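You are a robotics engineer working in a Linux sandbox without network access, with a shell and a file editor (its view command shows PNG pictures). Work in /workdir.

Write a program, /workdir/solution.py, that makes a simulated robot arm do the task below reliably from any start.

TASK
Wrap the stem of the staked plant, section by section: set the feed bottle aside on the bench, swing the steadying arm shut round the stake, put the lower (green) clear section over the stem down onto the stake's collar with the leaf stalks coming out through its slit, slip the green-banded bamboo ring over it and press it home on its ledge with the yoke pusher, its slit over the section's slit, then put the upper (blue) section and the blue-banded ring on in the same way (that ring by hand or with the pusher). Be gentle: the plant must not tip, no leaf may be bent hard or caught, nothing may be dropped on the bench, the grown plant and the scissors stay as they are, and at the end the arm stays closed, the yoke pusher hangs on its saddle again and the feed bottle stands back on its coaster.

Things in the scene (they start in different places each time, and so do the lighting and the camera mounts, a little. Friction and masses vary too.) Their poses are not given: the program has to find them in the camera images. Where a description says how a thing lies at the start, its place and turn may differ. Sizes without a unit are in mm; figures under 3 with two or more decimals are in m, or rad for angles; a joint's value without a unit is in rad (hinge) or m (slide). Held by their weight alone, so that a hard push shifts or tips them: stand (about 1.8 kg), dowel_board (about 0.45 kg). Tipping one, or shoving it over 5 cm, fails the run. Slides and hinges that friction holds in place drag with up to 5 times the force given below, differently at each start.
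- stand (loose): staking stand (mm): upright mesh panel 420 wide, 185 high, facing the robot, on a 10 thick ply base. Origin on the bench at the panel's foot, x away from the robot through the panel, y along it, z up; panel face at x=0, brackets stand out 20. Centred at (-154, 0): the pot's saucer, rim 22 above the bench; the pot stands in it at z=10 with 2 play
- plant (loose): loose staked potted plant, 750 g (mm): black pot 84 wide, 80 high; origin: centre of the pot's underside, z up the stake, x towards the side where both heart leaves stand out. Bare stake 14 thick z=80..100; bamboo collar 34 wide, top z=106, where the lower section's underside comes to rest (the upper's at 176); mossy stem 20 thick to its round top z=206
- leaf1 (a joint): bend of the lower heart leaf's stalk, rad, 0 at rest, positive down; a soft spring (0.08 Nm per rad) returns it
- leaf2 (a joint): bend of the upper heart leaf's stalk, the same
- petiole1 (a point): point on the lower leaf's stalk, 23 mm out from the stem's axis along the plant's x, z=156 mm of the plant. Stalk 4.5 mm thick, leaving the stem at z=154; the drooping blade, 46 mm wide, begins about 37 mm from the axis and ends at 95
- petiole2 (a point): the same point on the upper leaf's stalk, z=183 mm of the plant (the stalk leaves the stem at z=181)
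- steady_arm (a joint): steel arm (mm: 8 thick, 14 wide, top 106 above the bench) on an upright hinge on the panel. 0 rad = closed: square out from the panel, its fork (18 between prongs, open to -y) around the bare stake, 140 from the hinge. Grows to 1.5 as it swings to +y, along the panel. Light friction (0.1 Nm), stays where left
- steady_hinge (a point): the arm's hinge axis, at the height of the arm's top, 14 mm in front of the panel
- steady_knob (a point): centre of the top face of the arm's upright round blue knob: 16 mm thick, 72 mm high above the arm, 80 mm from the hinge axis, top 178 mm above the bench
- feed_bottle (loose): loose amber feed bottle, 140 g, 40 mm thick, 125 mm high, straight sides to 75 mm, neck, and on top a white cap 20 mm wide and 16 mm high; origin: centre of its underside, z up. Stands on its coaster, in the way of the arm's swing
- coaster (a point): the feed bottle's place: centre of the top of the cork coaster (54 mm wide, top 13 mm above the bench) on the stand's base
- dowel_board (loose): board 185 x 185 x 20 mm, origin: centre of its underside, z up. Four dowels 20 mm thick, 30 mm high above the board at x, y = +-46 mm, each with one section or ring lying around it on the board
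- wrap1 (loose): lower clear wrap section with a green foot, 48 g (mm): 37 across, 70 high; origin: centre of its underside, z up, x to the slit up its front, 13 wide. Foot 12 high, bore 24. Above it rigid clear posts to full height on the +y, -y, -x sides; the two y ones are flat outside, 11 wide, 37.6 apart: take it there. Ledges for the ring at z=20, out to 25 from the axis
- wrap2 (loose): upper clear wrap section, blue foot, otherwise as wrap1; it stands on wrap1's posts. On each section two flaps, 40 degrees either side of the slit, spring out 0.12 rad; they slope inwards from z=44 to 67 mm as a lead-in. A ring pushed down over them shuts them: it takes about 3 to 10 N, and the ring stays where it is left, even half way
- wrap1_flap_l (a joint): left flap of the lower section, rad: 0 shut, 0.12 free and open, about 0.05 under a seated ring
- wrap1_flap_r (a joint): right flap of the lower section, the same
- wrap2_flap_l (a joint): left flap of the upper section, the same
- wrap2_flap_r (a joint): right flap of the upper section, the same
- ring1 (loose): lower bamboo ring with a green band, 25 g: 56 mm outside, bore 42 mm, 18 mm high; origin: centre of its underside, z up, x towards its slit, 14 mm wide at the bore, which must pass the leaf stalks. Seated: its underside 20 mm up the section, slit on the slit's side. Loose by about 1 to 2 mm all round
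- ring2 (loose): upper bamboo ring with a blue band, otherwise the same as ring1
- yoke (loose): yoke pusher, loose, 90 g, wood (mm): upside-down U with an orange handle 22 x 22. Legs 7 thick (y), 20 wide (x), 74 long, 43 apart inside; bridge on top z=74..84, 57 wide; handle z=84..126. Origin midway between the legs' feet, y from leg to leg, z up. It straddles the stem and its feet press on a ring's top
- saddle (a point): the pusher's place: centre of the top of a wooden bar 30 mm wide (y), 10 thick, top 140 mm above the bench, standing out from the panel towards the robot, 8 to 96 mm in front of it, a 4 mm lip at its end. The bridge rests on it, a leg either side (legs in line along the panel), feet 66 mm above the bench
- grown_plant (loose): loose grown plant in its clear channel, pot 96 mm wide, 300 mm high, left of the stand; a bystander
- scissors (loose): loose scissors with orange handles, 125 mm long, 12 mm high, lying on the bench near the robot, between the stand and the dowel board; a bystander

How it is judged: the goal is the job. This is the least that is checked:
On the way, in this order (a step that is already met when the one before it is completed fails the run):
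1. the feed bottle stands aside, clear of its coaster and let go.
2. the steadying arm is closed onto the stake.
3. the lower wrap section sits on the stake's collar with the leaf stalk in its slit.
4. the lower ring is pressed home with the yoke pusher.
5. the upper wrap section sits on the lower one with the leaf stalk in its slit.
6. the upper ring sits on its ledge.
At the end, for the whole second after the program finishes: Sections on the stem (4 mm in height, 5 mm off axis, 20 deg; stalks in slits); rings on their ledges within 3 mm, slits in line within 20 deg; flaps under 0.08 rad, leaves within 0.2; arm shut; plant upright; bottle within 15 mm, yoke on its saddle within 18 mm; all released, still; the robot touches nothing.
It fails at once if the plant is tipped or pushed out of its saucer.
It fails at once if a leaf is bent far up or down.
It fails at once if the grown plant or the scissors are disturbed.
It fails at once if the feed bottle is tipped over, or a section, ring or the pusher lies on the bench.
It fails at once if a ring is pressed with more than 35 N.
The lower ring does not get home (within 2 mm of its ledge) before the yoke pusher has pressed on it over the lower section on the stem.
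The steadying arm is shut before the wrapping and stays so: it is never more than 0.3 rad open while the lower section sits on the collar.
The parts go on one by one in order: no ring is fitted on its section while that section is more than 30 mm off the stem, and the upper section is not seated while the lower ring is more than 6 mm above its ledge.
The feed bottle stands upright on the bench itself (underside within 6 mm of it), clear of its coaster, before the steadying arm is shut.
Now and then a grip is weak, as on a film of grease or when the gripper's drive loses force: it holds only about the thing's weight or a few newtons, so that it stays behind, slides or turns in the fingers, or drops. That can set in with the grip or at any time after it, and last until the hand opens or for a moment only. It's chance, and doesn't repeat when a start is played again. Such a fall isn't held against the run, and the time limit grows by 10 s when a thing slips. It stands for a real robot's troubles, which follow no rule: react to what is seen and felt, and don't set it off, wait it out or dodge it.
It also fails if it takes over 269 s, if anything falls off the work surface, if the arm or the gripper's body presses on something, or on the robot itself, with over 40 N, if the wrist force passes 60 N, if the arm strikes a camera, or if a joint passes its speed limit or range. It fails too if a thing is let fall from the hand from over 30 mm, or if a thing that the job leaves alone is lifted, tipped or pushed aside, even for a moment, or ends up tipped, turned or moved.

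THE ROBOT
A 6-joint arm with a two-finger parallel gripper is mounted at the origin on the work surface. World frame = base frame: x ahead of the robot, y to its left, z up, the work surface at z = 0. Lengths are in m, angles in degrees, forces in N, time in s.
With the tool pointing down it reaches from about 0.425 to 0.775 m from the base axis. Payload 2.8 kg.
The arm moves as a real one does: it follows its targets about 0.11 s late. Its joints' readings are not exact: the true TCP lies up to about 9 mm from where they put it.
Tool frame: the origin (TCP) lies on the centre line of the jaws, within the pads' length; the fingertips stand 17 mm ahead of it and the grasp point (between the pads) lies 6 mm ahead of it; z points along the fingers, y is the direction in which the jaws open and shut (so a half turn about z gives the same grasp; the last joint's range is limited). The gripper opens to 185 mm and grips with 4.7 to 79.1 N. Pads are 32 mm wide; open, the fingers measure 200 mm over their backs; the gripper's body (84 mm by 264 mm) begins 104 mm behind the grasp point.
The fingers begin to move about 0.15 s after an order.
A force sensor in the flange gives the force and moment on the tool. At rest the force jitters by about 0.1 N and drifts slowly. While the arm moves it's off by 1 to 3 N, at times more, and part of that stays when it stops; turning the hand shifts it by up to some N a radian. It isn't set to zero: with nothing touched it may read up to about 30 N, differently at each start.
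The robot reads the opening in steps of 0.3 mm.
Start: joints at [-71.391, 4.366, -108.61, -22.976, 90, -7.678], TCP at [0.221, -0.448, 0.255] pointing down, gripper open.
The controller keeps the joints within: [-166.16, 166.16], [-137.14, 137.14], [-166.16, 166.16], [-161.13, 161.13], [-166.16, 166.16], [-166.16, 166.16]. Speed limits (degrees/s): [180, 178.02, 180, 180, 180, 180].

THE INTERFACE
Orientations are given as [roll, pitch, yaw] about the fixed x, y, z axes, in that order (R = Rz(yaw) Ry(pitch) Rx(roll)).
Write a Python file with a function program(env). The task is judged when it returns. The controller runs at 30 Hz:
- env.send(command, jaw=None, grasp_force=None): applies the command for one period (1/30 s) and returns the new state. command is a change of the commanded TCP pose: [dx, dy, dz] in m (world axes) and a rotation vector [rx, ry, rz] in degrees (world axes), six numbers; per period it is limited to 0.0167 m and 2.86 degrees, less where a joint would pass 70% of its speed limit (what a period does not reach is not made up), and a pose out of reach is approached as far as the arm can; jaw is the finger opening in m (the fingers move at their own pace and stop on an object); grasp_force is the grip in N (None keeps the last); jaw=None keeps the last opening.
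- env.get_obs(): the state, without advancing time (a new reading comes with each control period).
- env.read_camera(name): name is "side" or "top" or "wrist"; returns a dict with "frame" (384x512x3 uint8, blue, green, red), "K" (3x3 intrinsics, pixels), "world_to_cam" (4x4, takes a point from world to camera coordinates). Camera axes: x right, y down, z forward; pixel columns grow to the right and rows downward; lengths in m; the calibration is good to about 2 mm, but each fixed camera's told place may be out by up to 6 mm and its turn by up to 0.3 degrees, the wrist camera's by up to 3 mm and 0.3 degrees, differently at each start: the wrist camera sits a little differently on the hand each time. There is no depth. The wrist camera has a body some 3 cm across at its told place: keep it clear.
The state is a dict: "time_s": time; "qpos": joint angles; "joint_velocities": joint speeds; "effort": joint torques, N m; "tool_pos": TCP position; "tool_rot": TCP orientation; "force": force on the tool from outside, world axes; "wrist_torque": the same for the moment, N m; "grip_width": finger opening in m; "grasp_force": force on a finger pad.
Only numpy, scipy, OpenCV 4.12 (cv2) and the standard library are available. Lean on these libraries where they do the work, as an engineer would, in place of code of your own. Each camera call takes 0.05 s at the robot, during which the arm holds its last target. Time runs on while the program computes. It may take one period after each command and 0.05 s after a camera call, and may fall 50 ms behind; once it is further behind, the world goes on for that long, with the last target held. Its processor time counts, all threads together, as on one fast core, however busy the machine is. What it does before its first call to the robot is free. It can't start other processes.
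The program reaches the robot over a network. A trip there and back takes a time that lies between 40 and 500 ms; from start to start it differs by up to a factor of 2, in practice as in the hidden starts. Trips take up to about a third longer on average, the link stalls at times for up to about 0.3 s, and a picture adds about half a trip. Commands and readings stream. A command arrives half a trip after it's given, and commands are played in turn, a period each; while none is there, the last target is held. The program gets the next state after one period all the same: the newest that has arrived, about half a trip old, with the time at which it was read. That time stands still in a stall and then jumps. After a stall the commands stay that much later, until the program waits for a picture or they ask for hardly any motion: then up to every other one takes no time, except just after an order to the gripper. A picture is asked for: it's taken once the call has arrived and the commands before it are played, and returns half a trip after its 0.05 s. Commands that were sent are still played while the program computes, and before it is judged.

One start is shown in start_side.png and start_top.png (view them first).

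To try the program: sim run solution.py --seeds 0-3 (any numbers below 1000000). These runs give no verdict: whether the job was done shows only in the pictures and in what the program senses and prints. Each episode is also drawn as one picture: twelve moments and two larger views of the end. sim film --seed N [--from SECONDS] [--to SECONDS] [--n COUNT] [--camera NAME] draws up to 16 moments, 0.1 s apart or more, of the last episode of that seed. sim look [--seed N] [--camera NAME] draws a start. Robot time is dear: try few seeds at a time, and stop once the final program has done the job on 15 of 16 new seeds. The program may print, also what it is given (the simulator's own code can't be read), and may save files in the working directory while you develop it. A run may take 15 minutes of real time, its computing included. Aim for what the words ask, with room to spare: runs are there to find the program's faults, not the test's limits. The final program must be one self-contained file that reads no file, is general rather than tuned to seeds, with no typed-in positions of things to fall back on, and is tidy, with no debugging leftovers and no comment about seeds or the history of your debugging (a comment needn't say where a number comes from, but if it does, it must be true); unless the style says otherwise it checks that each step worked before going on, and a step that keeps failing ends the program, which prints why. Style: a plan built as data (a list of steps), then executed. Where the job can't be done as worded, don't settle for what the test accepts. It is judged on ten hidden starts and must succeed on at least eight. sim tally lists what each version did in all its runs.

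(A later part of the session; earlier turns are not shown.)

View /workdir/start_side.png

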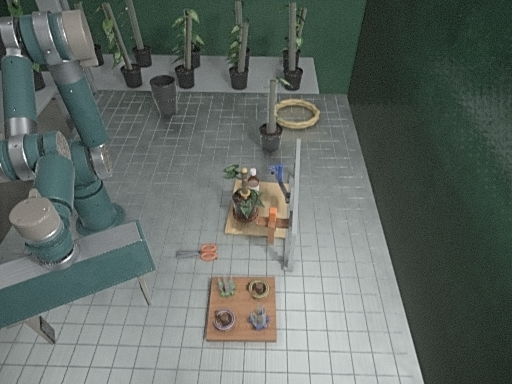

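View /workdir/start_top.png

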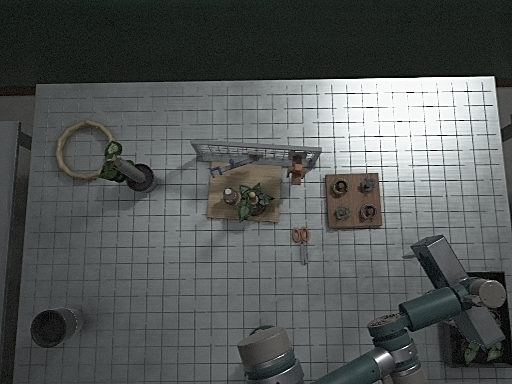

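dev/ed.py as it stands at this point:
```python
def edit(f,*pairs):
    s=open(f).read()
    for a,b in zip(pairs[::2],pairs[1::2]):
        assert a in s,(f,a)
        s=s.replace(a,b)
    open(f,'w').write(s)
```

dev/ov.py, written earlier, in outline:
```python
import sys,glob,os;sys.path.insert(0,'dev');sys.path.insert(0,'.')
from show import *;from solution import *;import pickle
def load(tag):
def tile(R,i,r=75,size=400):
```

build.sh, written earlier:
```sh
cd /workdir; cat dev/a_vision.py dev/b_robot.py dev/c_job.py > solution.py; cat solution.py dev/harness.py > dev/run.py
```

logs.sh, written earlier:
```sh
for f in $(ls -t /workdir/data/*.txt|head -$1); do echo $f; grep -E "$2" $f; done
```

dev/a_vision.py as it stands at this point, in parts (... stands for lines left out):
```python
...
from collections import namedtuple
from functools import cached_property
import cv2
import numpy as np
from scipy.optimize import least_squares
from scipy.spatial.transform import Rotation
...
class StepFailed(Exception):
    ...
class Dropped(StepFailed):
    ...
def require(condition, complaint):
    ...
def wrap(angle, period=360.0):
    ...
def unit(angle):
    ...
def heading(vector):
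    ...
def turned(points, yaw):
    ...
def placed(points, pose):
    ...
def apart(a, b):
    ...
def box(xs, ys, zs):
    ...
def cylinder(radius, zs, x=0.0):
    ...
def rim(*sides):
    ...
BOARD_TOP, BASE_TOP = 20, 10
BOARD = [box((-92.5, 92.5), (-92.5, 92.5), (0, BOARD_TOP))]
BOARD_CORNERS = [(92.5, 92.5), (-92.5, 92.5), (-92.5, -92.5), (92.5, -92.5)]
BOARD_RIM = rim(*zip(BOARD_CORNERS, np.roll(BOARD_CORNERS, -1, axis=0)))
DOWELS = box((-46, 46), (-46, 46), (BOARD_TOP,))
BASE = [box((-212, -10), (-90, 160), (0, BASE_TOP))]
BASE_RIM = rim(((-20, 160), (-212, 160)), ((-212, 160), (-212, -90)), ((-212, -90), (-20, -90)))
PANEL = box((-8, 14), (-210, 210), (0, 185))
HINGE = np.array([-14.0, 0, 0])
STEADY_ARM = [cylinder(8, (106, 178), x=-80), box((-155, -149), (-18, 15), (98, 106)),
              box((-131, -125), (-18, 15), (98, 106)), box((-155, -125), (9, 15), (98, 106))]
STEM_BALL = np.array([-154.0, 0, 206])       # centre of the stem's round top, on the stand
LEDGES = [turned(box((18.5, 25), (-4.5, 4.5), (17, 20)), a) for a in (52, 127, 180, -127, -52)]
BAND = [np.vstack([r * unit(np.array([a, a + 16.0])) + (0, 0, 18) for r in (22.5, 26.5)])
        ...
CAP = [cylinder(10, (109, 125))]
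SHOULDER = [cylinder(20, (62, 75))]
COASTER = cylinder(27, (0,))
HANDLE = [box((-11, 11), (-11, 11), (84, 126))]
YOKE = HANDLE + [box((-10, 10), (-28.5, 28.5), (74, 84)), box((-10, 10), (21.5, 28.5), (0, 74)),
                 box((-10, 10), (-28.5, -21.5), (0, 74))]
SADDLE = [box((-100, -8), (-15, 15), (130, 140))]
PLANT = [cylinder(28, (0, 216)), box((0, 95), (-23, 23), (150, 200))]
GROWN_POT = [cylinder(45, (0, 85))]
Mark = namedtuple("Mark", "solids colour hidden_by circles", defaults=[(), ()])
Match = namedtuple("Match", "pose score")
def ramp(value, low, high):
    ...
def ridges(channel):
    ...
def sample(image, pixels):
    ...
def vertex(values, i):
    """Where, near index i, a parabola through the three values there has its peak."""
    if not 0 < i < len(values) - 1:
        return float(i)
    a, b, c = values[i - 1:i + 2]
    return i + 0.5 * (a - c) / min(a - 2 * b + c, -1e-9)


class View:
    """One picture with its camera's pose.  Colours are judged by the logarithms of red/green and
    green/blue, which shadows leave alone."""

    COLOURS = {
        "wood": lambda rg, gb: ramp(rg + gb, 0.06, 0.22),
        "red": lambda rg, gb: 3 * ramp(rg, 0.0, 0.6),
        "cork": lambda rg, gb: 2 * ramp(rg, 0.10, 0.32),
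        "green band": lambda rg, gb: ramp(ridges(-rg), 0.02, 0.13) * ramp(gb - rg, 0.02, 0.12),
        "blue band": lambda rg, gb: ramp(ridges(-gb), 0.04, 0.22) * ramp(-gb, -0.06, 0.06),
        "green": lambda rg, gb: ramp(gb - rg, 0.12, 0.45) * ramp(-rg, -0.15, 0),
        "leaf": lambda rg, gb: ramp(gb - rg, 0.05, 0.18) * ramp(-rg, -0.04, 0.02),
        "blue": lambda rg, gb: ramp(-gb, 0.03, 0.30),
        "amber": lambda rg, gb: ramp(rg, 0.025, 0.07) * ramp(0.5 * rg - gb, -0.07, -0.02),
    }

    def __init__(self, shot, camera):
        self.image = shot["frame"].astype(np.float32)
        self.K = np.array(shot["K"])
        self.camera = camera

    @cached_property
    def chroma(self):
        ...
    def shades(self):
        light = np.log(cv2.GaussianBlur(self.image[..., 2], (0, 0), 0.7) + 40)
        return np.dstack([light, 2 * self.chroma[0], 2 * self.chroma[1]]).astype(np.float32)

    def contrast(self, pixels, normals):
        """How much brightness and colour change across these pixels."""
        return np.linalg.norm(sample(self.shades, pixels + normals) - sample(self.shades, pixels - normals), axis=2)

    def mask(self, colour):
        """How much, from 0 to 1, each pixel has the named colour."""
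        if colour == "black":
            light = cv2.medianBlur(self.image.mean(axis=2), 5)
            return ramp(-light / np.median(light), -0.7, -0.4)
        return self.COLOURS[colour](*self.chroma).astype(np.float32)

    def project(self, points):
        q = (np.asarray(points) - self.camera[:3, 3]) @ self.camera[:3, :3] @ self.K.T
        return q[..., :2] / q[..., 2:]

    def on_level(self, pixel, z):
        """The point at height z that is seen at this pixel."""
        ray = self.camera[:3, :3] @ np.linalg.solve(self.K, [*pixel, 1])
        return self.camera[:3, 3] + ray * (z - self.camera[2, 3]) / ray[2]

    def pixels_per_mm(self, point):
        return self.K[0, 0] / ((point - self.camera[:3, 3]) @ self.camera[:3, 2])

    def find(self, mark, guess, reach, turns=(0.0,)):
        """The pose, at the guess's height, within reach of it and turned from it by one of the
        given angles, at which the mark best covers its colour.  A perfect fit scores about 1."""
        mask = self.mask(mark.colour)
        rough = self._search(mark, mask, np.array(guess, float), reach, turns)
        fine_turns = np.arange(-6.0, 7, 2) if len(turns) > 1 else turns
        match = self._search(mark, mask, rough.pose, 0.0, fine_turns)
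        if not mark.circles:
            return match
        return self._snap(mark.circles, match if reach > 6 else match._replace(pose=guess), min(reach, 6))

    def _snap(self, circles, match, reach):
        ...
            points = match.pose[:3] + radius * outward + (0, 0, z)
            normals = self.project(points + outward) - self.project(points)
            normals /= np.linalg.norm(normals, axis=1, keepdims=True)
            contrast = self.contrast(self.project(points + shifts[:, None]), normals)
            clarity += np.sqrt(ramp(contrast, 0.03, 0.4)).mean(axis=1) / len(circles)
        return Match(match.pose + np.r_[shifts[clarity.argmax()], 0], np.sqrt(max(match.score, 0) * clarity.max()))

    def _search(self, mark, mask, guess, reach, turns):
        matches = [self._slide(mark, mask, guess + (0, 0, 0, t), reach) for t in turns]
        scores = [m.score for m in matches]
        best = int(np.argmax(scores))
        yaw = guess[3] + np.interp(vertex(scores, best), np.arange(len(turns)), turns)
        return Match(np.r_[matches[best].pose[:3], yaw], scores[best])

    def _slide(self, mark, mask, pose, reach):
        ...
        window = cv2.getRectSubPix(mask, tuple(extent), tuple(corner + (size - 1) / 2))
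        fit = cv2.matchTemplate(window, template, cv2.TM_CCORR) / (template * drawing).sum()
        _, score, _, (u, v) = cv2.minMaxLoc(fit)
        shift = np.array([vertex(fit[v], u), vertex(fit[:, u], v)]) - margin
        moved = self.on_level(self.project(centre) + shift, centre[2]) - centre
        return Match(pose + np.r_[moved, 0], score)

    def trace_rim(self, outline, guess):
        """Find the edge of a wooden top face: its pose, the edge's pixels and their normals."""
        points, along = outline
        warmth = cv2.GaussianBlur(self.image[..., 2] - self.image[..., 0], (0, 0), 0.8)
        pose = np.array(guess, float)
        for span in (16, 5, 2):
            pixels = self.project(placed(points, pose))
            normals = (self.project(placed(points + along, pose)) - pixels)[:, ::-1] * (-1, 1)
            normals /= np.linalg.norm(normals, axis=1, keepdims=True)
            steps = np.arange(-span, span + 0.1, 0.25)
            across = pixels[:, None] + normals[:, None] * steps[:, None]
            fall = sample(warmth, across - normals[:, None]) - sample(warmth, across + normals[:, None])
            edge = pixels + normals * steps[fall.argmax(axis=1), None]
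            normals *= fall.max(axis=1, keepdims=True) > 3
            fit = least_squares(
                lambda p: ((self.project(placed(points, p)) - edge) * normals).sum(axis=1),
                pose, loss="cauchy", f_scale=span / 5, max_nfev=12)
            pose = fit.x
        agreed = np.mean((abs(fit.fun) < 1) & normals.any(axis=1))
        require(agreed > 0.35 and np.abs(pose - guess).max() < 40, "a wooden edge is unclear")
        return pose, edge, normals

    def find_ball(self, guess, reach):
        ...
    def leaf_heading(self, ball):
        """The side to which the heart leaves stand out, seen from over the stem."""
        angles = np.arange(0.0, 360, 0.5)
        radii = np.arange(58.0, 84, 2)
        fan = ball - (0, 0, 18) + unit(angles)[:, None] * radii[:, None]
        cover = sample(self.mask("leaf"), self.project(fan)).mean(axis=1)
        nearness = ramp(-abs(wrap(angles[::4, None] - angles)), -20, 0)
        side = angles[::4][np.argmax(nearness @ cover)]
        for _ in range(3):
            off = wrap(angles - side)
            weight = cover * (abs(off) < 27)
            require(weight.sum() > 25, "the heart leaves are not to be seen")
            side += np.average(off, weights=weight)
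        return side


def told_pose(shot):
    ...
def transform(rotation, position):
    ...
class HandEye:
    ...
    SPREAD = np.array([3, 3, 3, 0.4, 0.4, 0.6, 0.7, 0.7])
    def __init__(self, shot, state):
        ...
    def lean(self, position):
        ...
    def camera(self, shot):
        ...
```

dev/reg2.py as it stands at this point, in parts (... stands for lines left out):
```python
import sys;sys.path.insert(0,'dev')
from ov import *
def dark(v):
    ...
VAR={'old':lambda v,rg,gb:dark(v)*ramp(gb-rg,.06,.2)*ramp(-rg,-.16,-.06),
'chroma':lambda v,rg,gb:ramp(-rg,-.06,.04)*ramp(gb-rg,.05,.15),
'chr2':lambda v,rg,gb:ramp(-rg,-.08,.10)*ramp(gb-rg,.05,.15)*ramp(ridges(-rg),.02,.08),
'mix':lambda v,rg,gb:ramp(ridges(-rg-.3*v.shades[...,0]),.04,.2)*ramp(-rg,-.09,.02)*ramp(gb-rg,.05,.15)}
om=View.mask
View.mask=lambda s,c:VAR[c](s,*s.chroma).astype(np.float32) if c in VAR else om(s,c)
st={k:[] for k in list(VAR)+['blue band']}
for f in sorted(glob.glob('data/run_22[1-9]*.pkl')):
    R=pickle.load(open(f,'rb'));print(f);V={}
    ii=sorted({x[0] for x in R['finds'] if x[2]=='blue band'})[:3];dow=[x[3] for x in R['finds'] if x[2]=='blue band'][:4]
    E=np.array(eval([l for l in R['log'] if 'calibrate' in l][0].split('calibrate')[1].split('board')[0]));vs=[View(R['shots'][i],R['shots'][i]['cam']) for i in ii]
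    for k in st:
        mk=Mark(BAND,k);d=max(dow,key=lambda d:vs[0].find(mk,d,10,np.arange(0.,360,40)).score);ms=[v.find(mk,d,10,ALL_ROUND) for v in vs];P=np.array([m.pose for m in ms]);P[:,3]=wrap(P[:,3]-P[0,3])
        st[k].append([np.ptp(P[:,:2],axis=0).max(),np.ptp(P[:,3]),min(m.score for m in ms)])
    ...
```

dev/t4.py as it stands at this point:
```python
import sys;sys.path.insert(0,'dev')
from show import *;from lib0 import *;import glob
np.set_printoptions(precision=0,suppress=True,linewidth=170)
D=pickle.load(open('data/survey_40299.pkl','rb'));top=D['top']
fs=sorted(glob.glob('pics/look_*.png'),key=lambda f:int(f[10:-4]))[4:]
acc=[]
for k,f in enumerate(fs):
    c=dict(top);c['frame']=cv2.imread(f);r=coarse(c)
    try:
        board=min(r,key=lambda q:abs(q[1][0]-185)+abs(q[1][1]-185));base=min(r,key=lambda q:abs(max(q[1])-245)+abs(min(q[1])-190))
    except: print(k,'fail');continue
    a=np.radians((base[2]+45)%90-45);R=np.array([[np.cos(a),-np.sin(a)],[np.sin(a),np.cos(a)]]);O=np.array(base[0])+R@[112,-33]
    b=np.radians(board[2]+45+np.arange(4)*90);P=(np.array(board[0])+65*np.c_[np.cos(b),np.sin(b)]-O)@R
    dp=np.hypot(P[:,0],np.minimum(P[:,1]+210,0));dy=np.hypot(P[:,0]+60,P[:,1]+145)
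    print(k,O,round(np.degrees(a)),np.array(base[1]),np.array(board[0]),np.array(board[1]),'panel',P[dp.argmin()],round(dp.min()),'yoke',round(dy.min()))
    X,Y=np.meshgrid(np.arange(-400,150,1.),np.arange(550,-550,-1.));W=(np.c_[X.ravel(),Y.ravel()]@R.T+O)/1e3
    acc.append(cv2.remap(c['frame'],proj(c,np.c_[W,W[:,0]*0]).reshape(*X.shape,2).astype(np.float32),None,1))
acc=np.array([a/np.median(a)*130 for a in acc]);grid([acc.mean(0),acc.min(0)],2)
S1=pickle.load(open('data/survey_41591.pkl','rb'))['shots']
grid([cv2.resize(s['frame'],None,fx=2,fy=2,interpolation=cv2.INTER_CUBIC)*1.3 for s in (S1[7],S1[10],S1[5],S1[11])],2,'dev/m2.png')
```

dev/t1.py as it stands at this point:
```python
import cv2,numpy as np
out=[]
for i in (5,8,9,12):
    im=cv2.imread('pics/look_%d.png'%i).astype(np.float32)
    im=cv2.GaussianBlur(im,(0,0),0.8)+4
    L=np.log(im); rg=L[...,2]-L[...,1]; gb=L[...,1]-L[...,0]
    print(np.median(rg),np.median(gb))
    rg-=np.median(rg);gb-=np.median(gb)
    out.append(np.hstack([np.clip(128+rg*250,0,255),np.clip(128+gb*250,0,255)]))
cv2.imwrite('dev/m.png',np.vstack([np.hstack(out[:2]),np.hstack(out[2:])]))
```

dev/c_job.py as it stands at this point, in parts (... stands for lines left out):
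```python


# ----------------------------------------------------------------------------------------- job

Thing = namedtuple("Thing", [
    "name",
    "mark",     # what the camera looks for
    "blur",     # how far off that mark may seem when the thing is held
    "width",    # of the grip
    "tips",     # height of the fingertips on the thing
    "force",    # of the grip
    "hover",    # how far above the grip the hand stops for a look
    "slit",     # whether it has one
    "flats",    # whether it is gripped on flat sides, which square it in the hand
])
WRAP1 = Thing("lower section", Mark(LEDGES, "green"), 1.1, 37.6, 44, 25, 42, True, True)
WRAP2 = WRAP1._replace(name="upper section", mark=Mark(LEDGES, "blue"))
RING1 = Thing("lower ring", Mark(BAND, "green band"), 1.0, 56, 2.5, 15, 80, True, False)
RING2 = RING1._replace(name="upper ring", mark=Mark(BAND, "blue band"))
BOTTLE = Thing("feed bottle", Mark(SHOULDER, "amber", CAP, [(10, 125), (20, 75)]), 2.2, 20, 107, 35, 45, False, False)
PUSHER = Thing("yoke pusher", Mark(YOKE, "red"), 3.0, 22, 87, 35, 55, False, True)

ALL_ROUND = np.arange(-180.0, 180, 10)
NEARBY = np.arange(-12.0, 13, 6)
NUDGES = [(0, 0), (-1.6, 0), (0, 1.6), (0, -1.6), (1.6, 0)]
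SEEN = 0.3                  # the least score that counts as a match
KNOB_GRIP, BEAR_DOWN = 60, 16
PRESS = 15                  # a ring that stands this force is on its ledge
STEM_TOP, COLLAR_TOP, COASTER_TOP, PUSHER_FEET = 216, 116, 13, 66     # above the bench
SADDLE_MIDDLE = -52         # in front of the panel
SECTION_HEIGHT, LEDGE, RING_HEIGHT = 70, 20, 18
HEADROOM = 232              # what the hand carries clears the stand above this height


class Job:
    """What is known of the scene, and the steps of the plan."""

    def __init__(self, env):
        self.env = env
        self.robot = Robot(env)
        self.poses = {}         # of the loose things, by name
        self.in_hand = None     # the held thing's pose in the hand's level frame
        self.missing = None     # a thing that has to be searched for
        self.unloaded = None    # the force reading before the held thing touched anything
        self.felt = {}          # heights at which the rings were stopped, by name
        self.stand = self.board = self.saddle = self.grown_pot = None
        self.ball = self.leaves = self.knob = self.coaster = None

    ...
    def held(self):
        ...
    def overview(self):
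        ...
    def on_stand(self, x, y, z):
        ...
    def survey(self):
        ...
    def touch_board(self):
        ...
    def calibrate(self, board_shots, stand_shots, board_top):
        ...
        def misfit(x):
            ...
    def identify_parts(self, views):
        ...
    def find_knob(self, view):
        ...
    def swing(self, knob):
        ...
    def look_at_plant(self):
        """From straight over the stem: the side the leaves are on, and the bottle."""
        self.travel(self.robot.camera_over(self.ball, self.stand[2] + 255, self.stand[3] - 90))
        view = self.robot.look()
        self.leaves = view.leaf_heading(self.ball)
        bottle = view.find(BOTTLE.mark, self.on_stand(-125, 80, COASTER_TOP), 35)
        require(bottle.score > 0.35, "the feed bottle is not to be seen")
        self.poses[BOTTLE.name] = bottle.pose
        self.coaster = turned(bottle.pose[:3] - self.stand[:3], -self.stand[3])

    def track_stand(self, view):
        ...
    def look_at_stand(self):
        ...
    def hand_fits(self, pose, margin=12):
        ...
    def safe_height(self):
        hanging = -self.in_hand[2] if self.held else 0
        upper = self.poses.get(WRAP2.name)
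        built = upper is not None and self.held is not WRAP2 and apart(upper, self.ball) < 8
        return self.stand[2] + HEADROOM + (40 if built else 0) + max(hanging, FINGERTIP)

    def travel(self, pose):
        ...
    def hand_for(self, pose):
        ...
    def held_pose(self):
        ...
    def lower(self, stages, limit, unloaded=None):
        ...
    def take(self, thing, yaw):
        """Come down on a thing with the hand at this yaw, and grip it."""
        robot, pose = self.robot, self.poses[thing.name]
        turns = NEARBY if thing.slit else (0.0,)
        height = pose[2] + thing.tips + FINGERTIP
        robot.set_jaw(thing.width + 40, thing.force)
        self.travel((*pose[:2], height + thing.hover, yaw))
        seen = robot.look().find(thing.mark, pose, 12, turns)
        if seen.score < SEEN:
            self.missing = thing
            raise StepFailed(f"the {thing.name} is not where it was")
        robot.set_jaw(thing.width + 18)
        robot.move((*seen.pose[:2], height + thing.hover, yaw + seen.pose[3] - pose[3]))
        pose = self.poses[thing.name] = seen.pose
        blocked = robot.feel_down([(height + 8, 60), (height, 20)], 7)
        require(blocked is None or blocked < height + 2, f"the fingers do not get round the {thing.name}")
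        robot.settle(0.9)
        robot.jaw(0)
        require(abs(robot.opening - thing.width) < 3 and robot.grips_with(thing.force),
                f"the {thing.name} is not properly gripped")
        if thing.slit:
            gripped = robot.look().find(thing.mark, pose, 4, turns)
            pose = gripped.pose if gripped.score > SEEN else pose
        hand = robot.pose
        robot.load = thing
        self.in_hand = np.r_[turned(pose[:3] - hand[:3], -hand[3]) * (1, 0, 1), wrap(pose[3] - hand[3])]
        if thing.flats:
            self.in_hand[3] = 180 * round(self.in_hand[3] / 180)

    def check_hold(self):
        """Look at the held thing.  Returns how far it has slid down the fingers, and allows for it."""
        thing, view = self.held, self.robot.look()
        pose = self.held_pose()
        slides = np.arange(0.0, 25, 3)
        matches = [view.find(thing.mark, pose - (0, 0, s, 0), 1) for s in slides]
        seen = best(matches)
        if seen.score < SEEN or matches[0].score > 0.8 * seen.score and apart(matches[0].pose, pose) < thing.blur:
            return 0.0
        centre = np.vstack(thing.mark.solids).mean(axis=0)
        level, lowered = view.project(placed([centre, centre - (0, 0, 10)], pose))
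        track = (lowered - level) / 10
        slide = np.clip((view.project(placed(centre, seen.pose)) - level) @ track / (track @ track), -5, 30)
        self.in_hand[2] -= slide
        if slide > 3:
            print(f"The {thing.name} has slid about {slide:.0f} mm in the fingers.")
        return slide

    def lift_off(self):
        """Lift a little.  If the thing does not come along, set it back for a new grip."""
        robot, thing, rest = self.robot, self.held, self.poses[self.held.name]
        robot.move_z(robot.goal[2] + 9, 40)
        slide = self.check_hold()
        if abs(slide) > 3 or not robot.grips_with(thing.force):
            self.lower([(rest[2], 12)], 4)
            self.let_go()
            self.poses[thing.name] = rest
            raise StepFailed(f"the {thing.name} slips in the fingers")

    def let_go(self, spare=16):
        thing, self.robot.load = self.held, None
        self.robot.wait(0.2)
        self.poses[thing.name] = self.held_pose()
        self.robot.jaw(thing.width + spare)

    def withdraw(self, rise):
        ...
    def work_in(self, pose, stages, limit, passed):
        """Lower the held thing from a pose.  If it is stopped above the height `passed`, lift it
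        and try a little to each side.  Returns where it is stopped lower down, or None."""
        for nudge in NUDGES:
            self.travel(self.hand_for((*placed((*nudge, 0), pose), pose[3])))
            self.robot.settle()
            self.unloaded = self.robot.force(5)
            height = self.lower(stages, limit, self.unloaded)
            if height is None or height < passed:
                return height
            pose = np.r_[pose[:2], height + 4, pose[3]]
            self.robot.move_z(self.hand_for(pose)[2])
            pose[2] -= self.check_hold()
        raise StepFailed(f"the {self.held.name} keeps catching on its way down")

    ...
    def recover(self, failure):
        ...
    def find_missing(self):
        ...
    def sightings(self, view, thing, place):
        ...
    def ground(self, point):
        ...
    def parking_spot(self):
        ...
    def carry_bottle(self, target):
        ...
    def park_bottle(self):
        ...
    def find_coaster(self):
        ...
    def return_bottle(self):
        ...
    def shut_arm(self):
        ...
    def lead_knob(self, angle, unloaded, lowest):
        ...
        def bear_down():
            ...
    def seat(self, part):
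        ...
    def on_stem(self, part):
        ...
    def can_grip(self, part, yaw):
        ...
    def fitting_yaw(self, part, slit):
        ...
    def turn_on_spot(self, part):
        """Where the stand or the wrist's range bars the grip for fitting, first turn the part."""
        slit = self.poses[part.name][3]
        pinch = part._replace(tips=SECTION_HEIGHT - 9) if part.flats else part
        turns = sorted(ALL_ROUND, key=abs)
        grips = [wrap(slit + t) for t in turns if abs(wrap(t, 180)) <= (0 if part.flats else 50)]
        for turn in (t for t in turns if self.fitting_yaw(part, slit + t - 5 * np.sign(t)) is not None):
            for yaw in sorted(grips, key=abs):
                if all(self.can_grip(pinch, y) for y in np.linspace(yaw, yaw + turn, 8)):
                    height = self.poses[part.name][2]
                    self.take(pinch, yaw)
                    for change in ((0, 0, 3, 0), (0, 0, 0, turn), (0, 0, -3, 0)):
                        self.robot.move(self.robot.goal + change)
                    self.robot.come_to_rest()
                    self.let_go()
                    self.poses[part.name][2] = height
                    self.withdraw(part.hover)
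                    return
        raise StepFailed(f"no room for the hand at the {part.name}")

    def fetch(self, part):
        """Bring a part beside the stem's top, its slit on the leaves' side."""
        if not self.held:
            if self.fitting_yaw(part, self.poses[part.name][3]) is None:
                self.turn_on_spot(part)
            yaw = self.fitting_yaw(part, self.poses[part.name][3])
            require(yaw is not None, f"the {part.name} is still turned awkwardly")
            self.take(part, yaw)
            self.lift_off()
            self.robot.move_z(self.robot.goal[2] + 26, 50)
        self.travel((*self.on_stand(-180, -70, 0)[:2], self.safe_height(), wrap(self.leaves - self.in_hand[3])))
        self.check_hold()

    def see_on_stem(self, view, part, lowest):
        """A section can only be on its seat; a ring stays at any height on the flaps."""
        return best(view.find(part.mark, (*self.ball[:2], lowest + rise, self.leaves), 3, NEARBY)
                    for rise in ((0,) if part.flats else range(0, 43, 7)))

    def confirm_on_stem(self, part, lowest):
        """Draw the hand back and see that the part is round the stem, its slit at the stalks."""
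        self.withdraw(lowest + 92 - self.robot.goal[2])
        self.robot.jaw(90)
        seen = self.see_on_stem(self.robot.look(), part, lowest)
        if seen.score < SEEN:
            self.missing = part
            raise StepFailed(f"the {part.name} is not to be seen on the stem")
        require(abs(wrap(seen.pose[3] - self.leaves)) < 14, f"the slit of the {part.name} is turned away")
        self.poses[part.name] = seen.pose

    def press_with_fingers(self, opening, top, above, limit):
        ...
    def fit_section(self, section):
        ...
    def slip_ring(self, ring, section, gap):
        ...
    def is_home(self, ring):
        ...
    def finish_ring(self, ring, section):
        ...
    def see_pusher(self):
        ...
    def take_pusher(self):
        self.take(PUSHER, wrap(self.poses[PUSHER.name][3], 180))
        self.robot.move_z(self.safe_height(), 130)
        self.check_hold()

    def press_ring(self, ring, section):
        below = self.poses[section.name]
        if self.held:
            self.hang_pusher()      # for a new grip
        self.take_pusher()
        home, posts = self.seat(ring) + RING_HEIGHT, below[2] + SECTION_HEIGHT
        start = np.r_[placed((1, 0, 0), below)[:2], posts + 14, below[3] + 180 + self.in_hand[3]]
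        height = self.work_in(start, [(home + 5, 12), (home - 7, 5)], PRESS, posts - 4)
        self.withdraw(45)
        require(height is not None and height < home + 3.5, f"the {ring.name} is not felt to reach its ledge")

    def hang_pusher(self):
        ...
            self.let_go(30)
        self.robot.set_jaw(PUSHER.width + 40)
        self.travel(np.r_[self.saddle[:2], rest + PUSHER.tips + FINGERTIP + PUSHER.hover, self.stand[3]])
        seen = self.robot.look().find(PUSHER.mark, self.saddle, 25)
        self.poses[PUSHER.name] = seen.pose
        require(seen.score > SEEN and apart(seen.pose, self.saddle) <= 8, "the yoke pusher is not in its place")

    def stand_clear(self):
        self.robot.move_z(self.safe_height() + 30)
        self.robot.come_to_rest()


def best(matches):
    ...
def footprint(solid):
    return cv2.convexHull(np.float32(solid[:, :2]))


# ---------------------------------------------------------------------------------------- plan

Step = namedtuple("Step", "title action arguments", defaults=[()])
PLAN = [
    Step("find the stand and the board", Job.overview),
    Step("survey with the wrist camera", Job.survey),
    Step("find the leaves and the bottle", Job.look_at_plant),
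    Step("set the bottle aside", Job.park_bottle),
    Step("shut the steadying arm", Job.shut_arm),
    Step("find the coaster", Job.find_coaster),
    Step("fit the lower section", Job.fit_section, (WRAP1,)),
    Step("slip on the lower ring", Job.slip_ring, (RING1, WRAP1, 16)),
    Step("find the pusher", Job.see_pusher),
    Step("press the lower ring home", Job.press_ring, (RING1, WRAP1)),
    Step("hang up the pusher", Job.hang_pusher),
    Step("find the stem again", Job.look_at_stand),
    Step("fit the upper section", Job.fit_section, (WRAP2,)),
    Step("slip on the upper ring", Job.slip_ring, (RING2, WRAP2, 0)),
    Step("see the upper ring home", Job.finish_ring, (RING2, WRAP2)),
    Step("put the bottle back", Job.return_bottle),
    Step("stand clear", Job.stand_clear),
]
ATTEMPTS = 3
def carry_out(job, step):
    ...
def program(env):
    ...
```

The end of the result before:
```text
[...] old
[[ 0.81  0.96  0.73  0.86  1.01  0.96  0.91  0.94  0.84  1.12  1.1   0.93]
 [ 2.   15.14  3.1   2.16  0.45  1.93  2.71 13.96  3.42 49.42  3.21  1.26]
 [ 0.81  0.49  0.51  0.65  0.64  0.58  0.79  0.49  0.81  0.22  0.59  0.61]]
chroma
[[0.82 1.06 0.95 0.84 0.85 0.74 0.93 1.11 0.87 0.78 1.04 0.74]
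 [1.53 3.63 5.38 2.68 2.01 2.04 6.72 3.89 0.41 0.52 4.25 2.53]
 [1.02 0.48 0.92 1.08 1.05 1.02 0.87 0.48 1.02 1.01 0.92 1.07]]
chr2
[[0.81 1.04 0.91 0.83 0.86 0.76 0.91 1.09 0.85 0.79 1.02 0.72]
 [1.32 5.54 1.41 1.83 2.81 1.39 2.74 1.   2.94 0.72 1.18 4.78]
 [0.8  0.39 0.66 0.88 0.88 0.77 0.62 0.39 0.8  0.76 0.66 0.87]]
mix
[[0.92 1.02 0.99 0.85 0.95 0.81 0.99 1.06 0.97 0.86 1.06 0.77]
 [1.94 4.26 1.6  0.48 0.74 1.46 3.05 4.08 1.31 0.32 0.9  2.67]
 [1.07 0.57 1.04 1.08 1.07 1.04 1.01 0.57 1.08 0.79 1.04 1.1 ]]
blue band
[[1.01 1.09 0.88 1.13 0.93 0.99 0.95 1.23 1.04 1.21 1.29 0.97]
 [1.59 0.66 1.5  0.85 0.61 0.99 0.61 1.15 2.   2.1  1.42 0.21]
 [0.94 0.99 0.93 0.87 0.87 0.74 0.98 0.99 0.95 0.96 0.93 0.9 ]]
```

```bash
cd /workdir; python3 - <<'E'
import sys;sys.path.insert(0,'dev')
from ed import edit
s=open('dev/a_vision.py').read()
a=s.index('        mask = self.mask(mark.colour)');b=s.index('    def _search')
s=s[:a]+'''        guess = np.array(guess, float)
        if mark.circles and reach <= 6:
            return self._snap(mark.circles, guess, reach)
        mask = self.mask(mark.colour)
        rough = self._search(mark, mask, guess, reach, turns)
        match = self._search(mark, mask, rough.pose, 0.0, np.arange(-6.0, 7, 2) if len(turns) > 1 else turns)
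        if mark.circles:
            snapped = self._snap(mark.circles, match.pose, 8)
            return Match(snapped.pose, np.sqrt(max(match.score, 0) * snapped.score))
        return match

    def _snap(self, circles, pose, reach):
        """Shift a pose to where the round edges show best."""
        steps = np.arange(-reach, reach + 0.1, 0.5)
        shifts = box(steps, steps, (0,))
        outward = unit(np.arange(0.0, 360, 9))
        clarity = 0
        for radius, z in circles:
            points = pose[:3] + radius * outward + (0, 0, z)
            normals = self.project(points + outward) - self.project(points)
            normals /= np.linalg.norm(normals, axis=1, keepdims=True)
            contrast = self.contrast(self.project(points + shifts[:, None]), normals)
            clarity += np.sqrt(ramp(contrast, 0.03, 0.4)).mean(axis=1) / len(circles)
        return Match(pose + np.r_[shifts[clarity.argmax()], 0], clarity.max())

'''+s[b:]
a=s.index('    COLOURS = {');b=s.index('    def __init__(self, shot, camera')
s=s[:a]+s[b:]
a=s.index('    def mask(self');b=s.index('    def project(')
s=s[:a]+'''    def mask(self, colour):
        """How much each pixel has the named colour: a thing stands out by about 1."""
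        rg, gb = self.chroma
        light = self.shades[..., 0]
        return {
            "wood": lambda: ramp(rg + gb, 0.06, 0.22),
            "red": lambda: 3 * ramp(rg, 0.0, 0.6),
            "cork": lambda: 2 * ramp(rg, 0.10, 0.32),
            "amber": lambda: ramp(rg, 0.025, 0.07) * ramp(0.5 * rg - gb, -0.07, -0.02),
            "black": lambda: ramp(np.median(light) - cv2.medianBlur(light.copy(), 5), 0.25, 0.6),
            "leaf": lambda: ramp(gb - rg, 0.05, 0.18) * ramp(-rg, -0.04, 0.02),
            "green": lambda: ramp(gb - rg, 0.12, 0.45) * ramp(-rg, -0.15, 0),
            "blue": lambda: ramp(-gb, 0.03, 0.30),
            "green band": lambda: (ramp(ridges(-rg - 0.3 * light), 0.04, 0.2) * ramp(-rg, -0.11, 0)
                                   * ramp(gb - rg, 0.05, 0.15)),
            "blue band": lambda: ramp(ridges(-gb), 0.04, 0.22) * ramp(-gb, -0.06, 0.06),
        }[colour]().astype(np.float32)

'''+s[b:]
open('dev/a_vision.py','w').write(s)
E
sh dev/build.sh; python3 dev/reg2.py | grep -o 'ar#[0-9]* [-0-9.]*' | tr '\n' ' '
cat > dev/t8.py <<'E'
import sys;sys.path.insert(0,'dev')
from ov import *
o=[]
for f in sorted(glob.glob('data/run_22[1-9]*.pkl')):
    R=pickle.load(open(f,'rb'));L=[l for l in R['log'] if 'leaves ' in l and 'look_at' in l]
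    if not L or len(R['shots'])<40: continue
    c=R['shots'][9];v=View(c,c['cam']);cam=v.camera[:3,3];ball=np.r_[cam[:2],214];ball=v.on_level(v.find_ball(ball,5),214);h=v.leaf_heading(ball);im=(c['frame']*1.3).clip(0,255).astype(np.uint8).copy()
    ctr=v.project(ball+45*unit(h));im=crop(im,ctr,90,2.2)
    cv2.line(im,*[tuple(np.int32((v.project(p)-ctr+90)*2.2)) for p in(ball-(0,0,14),ball-(0,0,14)+100*unit(h))],(0,0,255));o.append(im)
    c=R['shots'][-2];v=View(c,told_pose(c));o.append(crop(c['frame']*1.3,v.project(ball+20*unit(h)),60,3.3)[:396,:396])
o=[cv2.resize(x,(330,330)) for x in o];grid(o,6)
top=pickle.load(open('data/survey_40299.pkl','rb'))['top'];out=[]
for k in range(5,65):
    c=dict(top);c['frame']=cv2.imread('pics/look_%d.png'%k);v=View(c,told_pose(c));s=v.find(Mark(BASE,'wood'),np.r_[v.on_level(v.K[:2,2],0),0],450,np.arange(-30.,31,6))
    b=v.find(Mark(BOARD,'wood'),np.r_[placed((-150,-430,0),s.pose),0],250,np.arange(-45.,45,7.5));p=v.find(Mark(GROWN_POT,'black'),np.r_[placed((-100,420,0),s.pose),0],200);y=v.find(PUSHER.mark,np.r_[placed((-52,-150,66),s.pose),s.pose[3]],45)
    out.append([s.score,b.score,*p.pose[:2],*turned(y.pose[:3]-s.pose[:3],-s.pose[3])[:2]])
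np.set_printoptions(precision=2);print();print(np.min(out,0),np.max(out,0))
E
python3 dev/t8.py
```

View /workdir/dev/m.png

```text
ar#11 12.6 ar#11 11.7 ar#11 17.4 ar#43 0.7 ar#11 15.6 ar#43 9.0 ar#45 1.7 ar#13 -0.6 ar#46 1.7 ar#11 10.9 ar#45 6.4 ar#11 12.5 ar#47 10.1 ar#11 -1.0 ar#46 -3.3 ar#11 -2.2 ar#44 10.2 ar#11 13.3 ar#44 5.8 
[   0.56    0.75  546.05  400.07  -69.15 -140.06] [   0.85    1.07  673.76  483.74  -46.64 -127.68]
```

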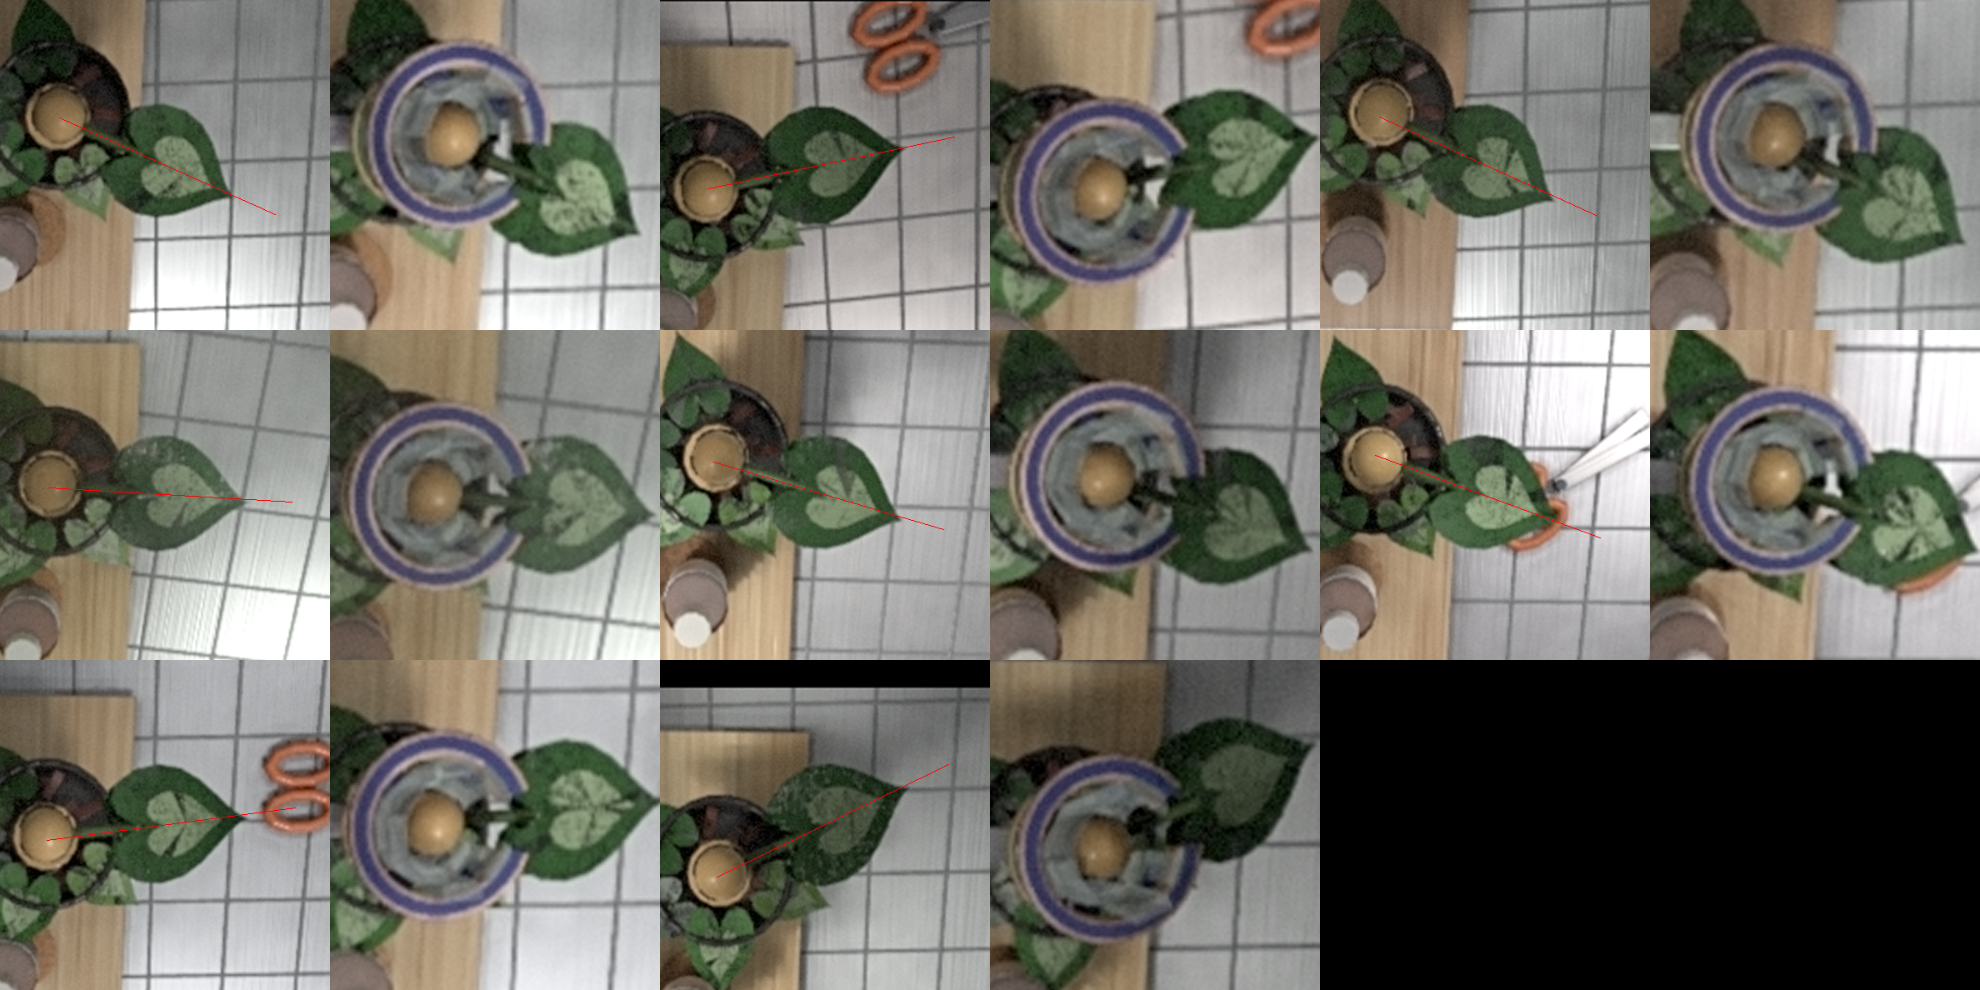

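```bash
cd /workdir; python3 - <<'E'
import sys;sys.path.insert(0,'dev')
from ed import edit
edit('dev/a_vision.py','''        guess = np.array(guess, float)
        if mark.circles and reach <= 6:
            return self._snap(mark.circles, guess, reach)
''','','mask, guess, reach, turns)\n        match','mask, np.array(guess, float), reach, turns)\n        match','match.pose, 8)','match.pose)','circles, pose, reach)','circles, pose)','np.arange(-reach, reach + 0.1, 0.5)','np.arange(-8, 8.1, 0.5)','np.arange(58.0, 84, 2)','np.arange(54.0, 78, 2)','weight.sum() > 25','weight.sum() > 18',
'''    def trace_rim(''','''    def follow(self, point, later):
        """The pixel in a later view to which the patch of picture round a point has moved."""
        pixel, margin = self.project(point), 9
        patch, window = (cv2.getRectSubPix(v.shades[..., 0].copy(), (36 + m, 20 + m), tuple(pixel))
                         for v, m in ((self, 0), (later, 2 * margin)))
        return pixel + cv2.minMaxLoc(cv2.matchTemplate(window, patch, cv2.TM_CCOEFF_NORMED))[3] - margin

    def sunk(self, point, pixel):
        """How far a point must have gone straight down to be seen at this pixel."""
        level, lowered = self.project([point, point - (0, 0, 10)])
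        return 10 * (pixel - level) @ (lowered - level) / np.sum((lowered - level) ** 2)

    def trace_rim(''')
s=open('dev/c_job.py').read()
a=s.index('    def check_hold');b=s.index('    def let_go')
s=s[:a]+'''    def check_hold(self, before=None):
        """Look whether the held thing has slid down the fingers, and allow for it: by its mark, or
        by comparing with an earlier view."""
        thing, view = self.held, self.robot.look()
        pose = self.held_pose()
        centre = placed(np.vstack(thing.mark.solids).mean(axis=0), pose)
        if before:
            near_side = centre + 20 * unit(self.robot.goal[3])
            slide = view.sunk(near_side, before.follow(view.project(near_side), view))
        else:
            seen = best(view.find(thing.mark, pose - (0, 0, s, 0), 1) for s in range(0, int(thing.height - thing.tips), 3))
            slide = view.sunk(centre, view.project(centre + seen.pose[:3] - pose[:3])) * (seen.score > SEEN)
        if slide > thing.blur:
            print(f"The {thing.name} has slid about {slide:.0f} mm in the fingers.")
            self.in_hand[2] -= slide
            self.slid = True

    def lift_off(self):
        """Lift a little.  If the thing does not come along, set it back for a new grip."""
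        robot, thing, rest = self.robot, self.held, self.poses[self.held.name]
        before = robot.look() if thing is BOTTLE else None      # the fingers hide much of its mark
        robot.move_z(robot.goal[2] + 9, 40)
        self.check_hold(before)
        if self.slid or not robot.grips_with(thing.force):
            self.lower([(rest[2], 12)], 4)
            self.let_go()
            self.poses[thing.name] = rest
            raise StepFailed(f"the {thing.name} slips in the fingers")

'''+s[b:]
a=s.index('        for nudge in NUDGES');b=s.index('        raise StepFailed(f"the {self.held.name} keeps')
s=s[:a]+'''        robot, hand = self.robot, self.hand_for(pose)
        self.travel((*hand[:2], self.safe_height(), hand[3]))
        for nudge in NUDGES:
            self.check_hold()
            robot.move(self.hand_for((*placed((*nudge, 0), pose), pose[3])), 120)
            robot.settle()
            self.unloaded = robot.force(5)
            height = self.lower(stages, limit, self.unloaded)
            if height is None or height < passed:
                return height
            pose = np.r_[pose[:2], height + 4, pose[3]]
            robot.move_z(self.hand_for(pose)[2])
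'''+s[b:]
a=s.index('    def fetch(');b=s.index('    def see_on_stem')
s=s[:a]+'''    def fetch(self, part):
        """Take a part so that it can be fitted, and lift it off its dowel."""
        if self.held:
            return
        if self.fitting_yaw(part, self.poses[part.name][3]) is None:
            self.turn_on_spot(part)
        yaw = self.fitting_yaw(part, self.poses[part.name][3])
        require(yaw is not None, f"the {part.name} is still turned awkwardly")
        self.take(part, yaw)
        self.lift_off()
        self.robot.move_z(self.robot.goal[2] + 26, 50)

'''+s[b:]
open('dev/c_job.py','w').write(s)
edit('dev/a_vision.py','''    def follow(self, point, later):
        """The pixel in a later view to which the patch of picture round a point has moved."""
        pixel, margin = self.project(point), 9
''','''    def follow(self, pixel, later):
        """Where, in a later view, the patch of picture round this pixel has gone."""
        margin = 9
''')
edit('dev/c_job.py','''    "blur",     # how far off that mark may seem when the thing is held
''','''    "blur",     # the least slide in the fingers that the camera can tell
    "height",
''','"green"), 1.1, 37.6','"green"), 4, 70, 37.6','"green band"), 1.0, 56','"green band"), 2.5, 18, 56','(20, 75)]), 2.2, 20','(20, 75)]), 4, 125, 20','"red"), 3.0, 22','"red"), 9, 126, 22',
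'''        self.missing = None  ''','''        self.slid = False       # whether it has been seen to slide there
        self.missing = None  ''','robot.load = thing\n','robot.load, self.slid = thing, False\n',
'HEADROOM = 232              # what the hand carries clears the stand above this height\n','',
'''        hanging = -self.in_hand[2] if self.held else 0
''','''        """From here up the hand clears the stand, even if what it holds has slid to the fingertips."""
''','''        return self.stand[2] + HEADROOM + (40 if built else 0) + max(hanging, FINGERTIP)
''','''        tallest = self.stand[2] + (COLLAR_TOP + 2 * SECTION_HEIGHT if built else STEM_TOP)
        return tallest + FINGERTIP + (self.held.height + 5 if self.held else 16)
''',
'''            self.let_go()
        if height is None:      # it slid in the fingers, so its seat was not felt: feel for its top
''','''            self.check_hold()
            self.let_go()
        if height is None or self.slid:     # the hand's height tells nothing: feel for the top
''','''        self.robot.move_z(self.safe_height(), 130)
        self.check_hold()
''','''        self.robot.move_z(self.safe_height(), 150)
''','home + 3.5','home + 4',
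'''        self.travel(self.robot.camera_over(self.ball, self.stand[2] + 255, self.stand[3] - 90))
''','''        self.travel(self.robot.camera_over(self.ball, *self.robot.goal[2:]))
''',
'''    def stand_clear(self):''','''    def check_ring(self, ring):
        """After the pressing: the ring is still in line, and the stem's top is found anew."""
        self.check_in_line(ring, self.see_on_stem(self.look_at_stand(), ring, self.seat(ring)))

    def stand_clear(self):''','Step("find the stem again", Job.look_at_stand)','Step("check the lower ring", Job.check_ring, (RING1,))',
'''        seen = self.see_on_stem(self.robot.look(), part, lowest)
''','''        self.check_in_line(part, self.see_on_stem(self.robot.look(), part, lowest))

    def check_in_line(self, part, seen):
''',
'''        self.robot.move_z(self.safe_height() + 30)
        self.robot.come_to_rest()
''','''        self.robot.move_z(self.safe_height())
        require(self.swing(self.find_knob(self.robot.look())) < 3, "the steadying arm has come open")
''')
E
sh dev/build.sh; python3 -c "
import sys;sys.path.insert(0,'dev')
from ov import *
for t,a,b in(('219252',10,11),('219252',10,12),('221282',45,43),('221282',45,11),('222154',11,45)):
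    R=load(t);A,B=[View(R['shots'][i],R['shots'][i]['cam']) for i in(a,b)];o=[k for k in R['ticks'] if k[0]['time_s']<=R['shots'][b]['t']][-1][0]
    p=o['tool_pos']*1e3+(0,0,-123+68.5)+20*unit(o['tool_rot'][2]);print(B.sunk(p,A.follow(B.project(p),B)))
"
time sim run dev/run.py --seeds 15,20,100,101,102,103,104,105; sh dev/logs.sh 8 'FAIL|GRIP|fingers|turn_on'
```

```text
0.0
-30.598930067135253
1.6415666001230436
27.182371193225052
-29.760848940336505
seed 15: ran (180.73 s, 1.67 s of it while the program computed)
  peaks (forces smoothed over 0.04 s; joint_speed as a share of its limit): {'wrist_N': 25.68, 'joint_speed': 0.52}
  printed:
    The stem is wrapped.
    tag 223691_277 t 178.7417 wall 585
seed 20: ran (188.09 s, 1.29 s of it while the program computed)
  peaks (forces smoothed over 0.04 s; joint_speed as a share of its limit): {'wrist_N': 26.83, 'joint_speed': 0.42}
  printed:
    Attempt 1 to slip on the lower ring: the lower ring slips in the fingers.
    Attempt 1 to fit the upper section: the upper section keeps catching on its way down.
    Attempt 2 to fit the upper section: the upper section keeps catching on its way down.
    Attempt 3 to fit the upper section: the upper section keeps catching on its way down.
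    Stopped: could not fit the upper section.
    tag 223699_165 t 186.35 wall 593
seed 100: ran (26.54 s, 1.07 s of it while the program computed)
  peaks (forces smoothed over 0.04 s; joint_speed as a share of its limit): {'wrist_N': 14.34, 'joint_speed': 0.42}
  printed:
    Attempt 1 to find the leaves and the bottle: the feed bottle is not to be seen.
    Attempt 2 to find the leaves and the bottle: the feed bottle is not to be seen.
    Attempt 3 to find the leaves and the bottle: the feed bottle is not to be seen.
    Stopped: could not find the leaves and the bottle.
    tag 223191_386 t 24.8917 wall 82
seed 101: ran (232.83 s, 1.49 s of it while the program computed)
  peaks (forces smoothed over 0.04 s; joint_speed as a share of its limit): {'wrist_N': 27.96, 'joint_speed': 0.55}
  printed:
    Attempt 1 to survey with the wrist camera: the views of the stem's top disagree.
    The feed bottle has slid about 6 mm in the fingers.
    Attempt 1 to set the bottle aside: the feed bottle slips in the fingers.
    Attempt 1 to slip on the lower ring: the lower ring slips in the fingers.
    The lower ring has slid about 5 mm in the fingers.
    Attempt 2 to slip on the lower ring: the lower ring slips in the fingers.
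    The stem is wrapped.
    tag 223838_989 t 230.725 wall 731
seed 102: ran (203.96 s, 1.27 s of it while the program computed)
  peaks (forces smoothed over 0.04 s; joint_speed as a share of its limit): {'wrist_N': 28.73, 'joint_speed': 0.5}
  printed:
    Attempt 1 to press the lower ring home: the lower ring is not felt to reach its ledge.
    The stem is wrapped.
    tag 223891_992 t 201.8417 wall 694
seed 103: ran (50.64 s, 1.15 s of it while the program computed)
  peaks (forces smoothed over 0.04 s; joint_speed as a share of its limit): {'wrist_N': 16.97, 'joint_speed': 0.42}
  printed:
    The feed bottle has slid about 6 mm in the fingers.
    Attempt 1 to set the bottle aside: the feed bottle slips in the fingers.
    The feed bottle has slid about 8 mm in the fingers.
    Attempt 2 to set the bottle aside: the feed bottle slips in the fingers.
    The feed bottle has slid about 7 mm in the fingers.
    Attempt 3 to set the bottle aside: the feed bottle slips in the fingers.
    Stopped: could not set the bottle aside.
    tag 223877_168 t 48.8417 wall 172
seed 104: ran (27.29 s, 0.99 s of it while the program computed)
  peaks (forces smoothed over 0.04 s; joint_speed as a share of its limit): {'wrist_N': 16.86, 'joint_speed': 0.42}
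  printed:
    Attempt 1 to find the leaves and the bottle: the feed bottle is not to be seen.
    Attempt 2 to find the leaves and the bottle: the feed bottle is not to be seen.
    Attempt 3 to find the leaves and the bottle: the feed bottle is not to be seen.
    Stopped: could not find the leaves and the bottle.
    tag 223810_228 t 25.525 wall 98
seed 105: ran (177.23 s, 1.07 s of it while the program computed)
  peaks (forces smoothed over 0.04 s; joint_speed as a share of its limit): {'wrist_N': 28.84, 'joint_speed': 0.53}
  printed:
    Attempt 1 to slip on the lower ring: the lower ring slips in the fingers.
    The stem is wrapped.
    tag 224509_579 t 175.375 wall 693
seed 15 drawn, picture: /workdir/pics/film_29_15.png
seed 20 drawn, picture: /workdir/pics/film_29_20.png
seed 100 drawn, picture: /workdir/pics/film_29_100.png
seed 101 drawn, picture: /workdir/pics/film_29_101.png
seed 102 drawn, picture: /workdir/pics/film_29_102.png
seed 103 drawn, picture: /workdir/pics/film_29_103.png
seed 104 drawn, picture: /workdir/pics/film_29_104.png
seed 105 drawn, picture: /workdir/pics/film_29_105.png
8 run
/workdir/data/run_224509_579.txt
  77.8 FAILED the lower ring slips in the fingers
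/workdir/data/run_223891_992.txt
 101.7    GRIP yoke pusher 11.38 z 236.83
 101.7    GRIP yoke pusher 7.62 z 240.32
 101.9    GRIP yoke pusher 70.00 z 263.32
 110.9 FAILED the lower ring is not felt to reach its ledge
/workdir/data/run_223877_168.txt
  28.3    GRIP feed bottle 20.43 z 153.29
  28.4    GRIP feed bottle 14.10 z 153.29
  28.4    GRIP feed bottle 11.98 z 153.61
  28.4    GRIP feed bottle 70.02 z 154.05
  29.7 FAILED the feed bottle slips in the fingers
  38.0 FAILED the feed bottle slips in the fingers
  46.8 FAILED the feed bottle slips in the fingers
/workdir/data/run_223838_989.txt
  20.6 FAILED the views of the stem's top disagree
  49.2    GRIP feed bottle 17.94 z 144.72
  49.2    GRIP feed bottle 15.79 z 144.72
  52.0 FAILED the feed bottle slips in the fingers
 114.8 FAILED the lower ring slips in the fingers
 122.9    GRIP lower ring 1.67 z 44.19
 123.4    GRIP lower ring 30.00 z 49.73
 125.3 FAILED the lower ring slips in the fingers
/workdir/data/run_223810_228.txt
  22.6 FAILED the feed bottle is not to be seen
  23.6 FAILED the feed bottle is not to be seen
  24.7 FAILED the feed bottle is not to be seen
/workdir/data/run_223699_165.txt
  81.0 FAILED the lower ring slips in the fingers
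 138.1    turn_on_spot [ 556.1 -272.6   26.2 -184.3]
 144.6    GRIP upper section 7.96 z 318.08
 144.7    GRIP upper section 4.44 z 317.28
 144.7    GRIP upper section 50.30 z 316.37
 159.1 FAILED the upper section keeps catching on its way down
 172.3 FAILED the upper section keeps catching on its way down
 185.6 FAILED the upper section keeps catching on its way down
/workdir/data/run_223691_277.txt
 100.3    GRIP yoke pusher 27.59 z 178.07
 100.3    GRIP yoke pusher 18.15 z 178.07
 100.4    GRIP yoke pusher 16.01 z 178.07
 111.5    GRIP yoke pusher 12.16 z 261.10
 111.5    GRIP yoke pusher 15.04 z 261.68
/workdir/data/run_223191_386.txt
  22.1 FAILED the feed bottle is not to be seen
  23.1 FAILED the feed bottle is not to be seen
  24.1 FAILED the feed bottle is not to be seen

real	23m55.106s
user	0m0.054s
sys	0m0.026s
```

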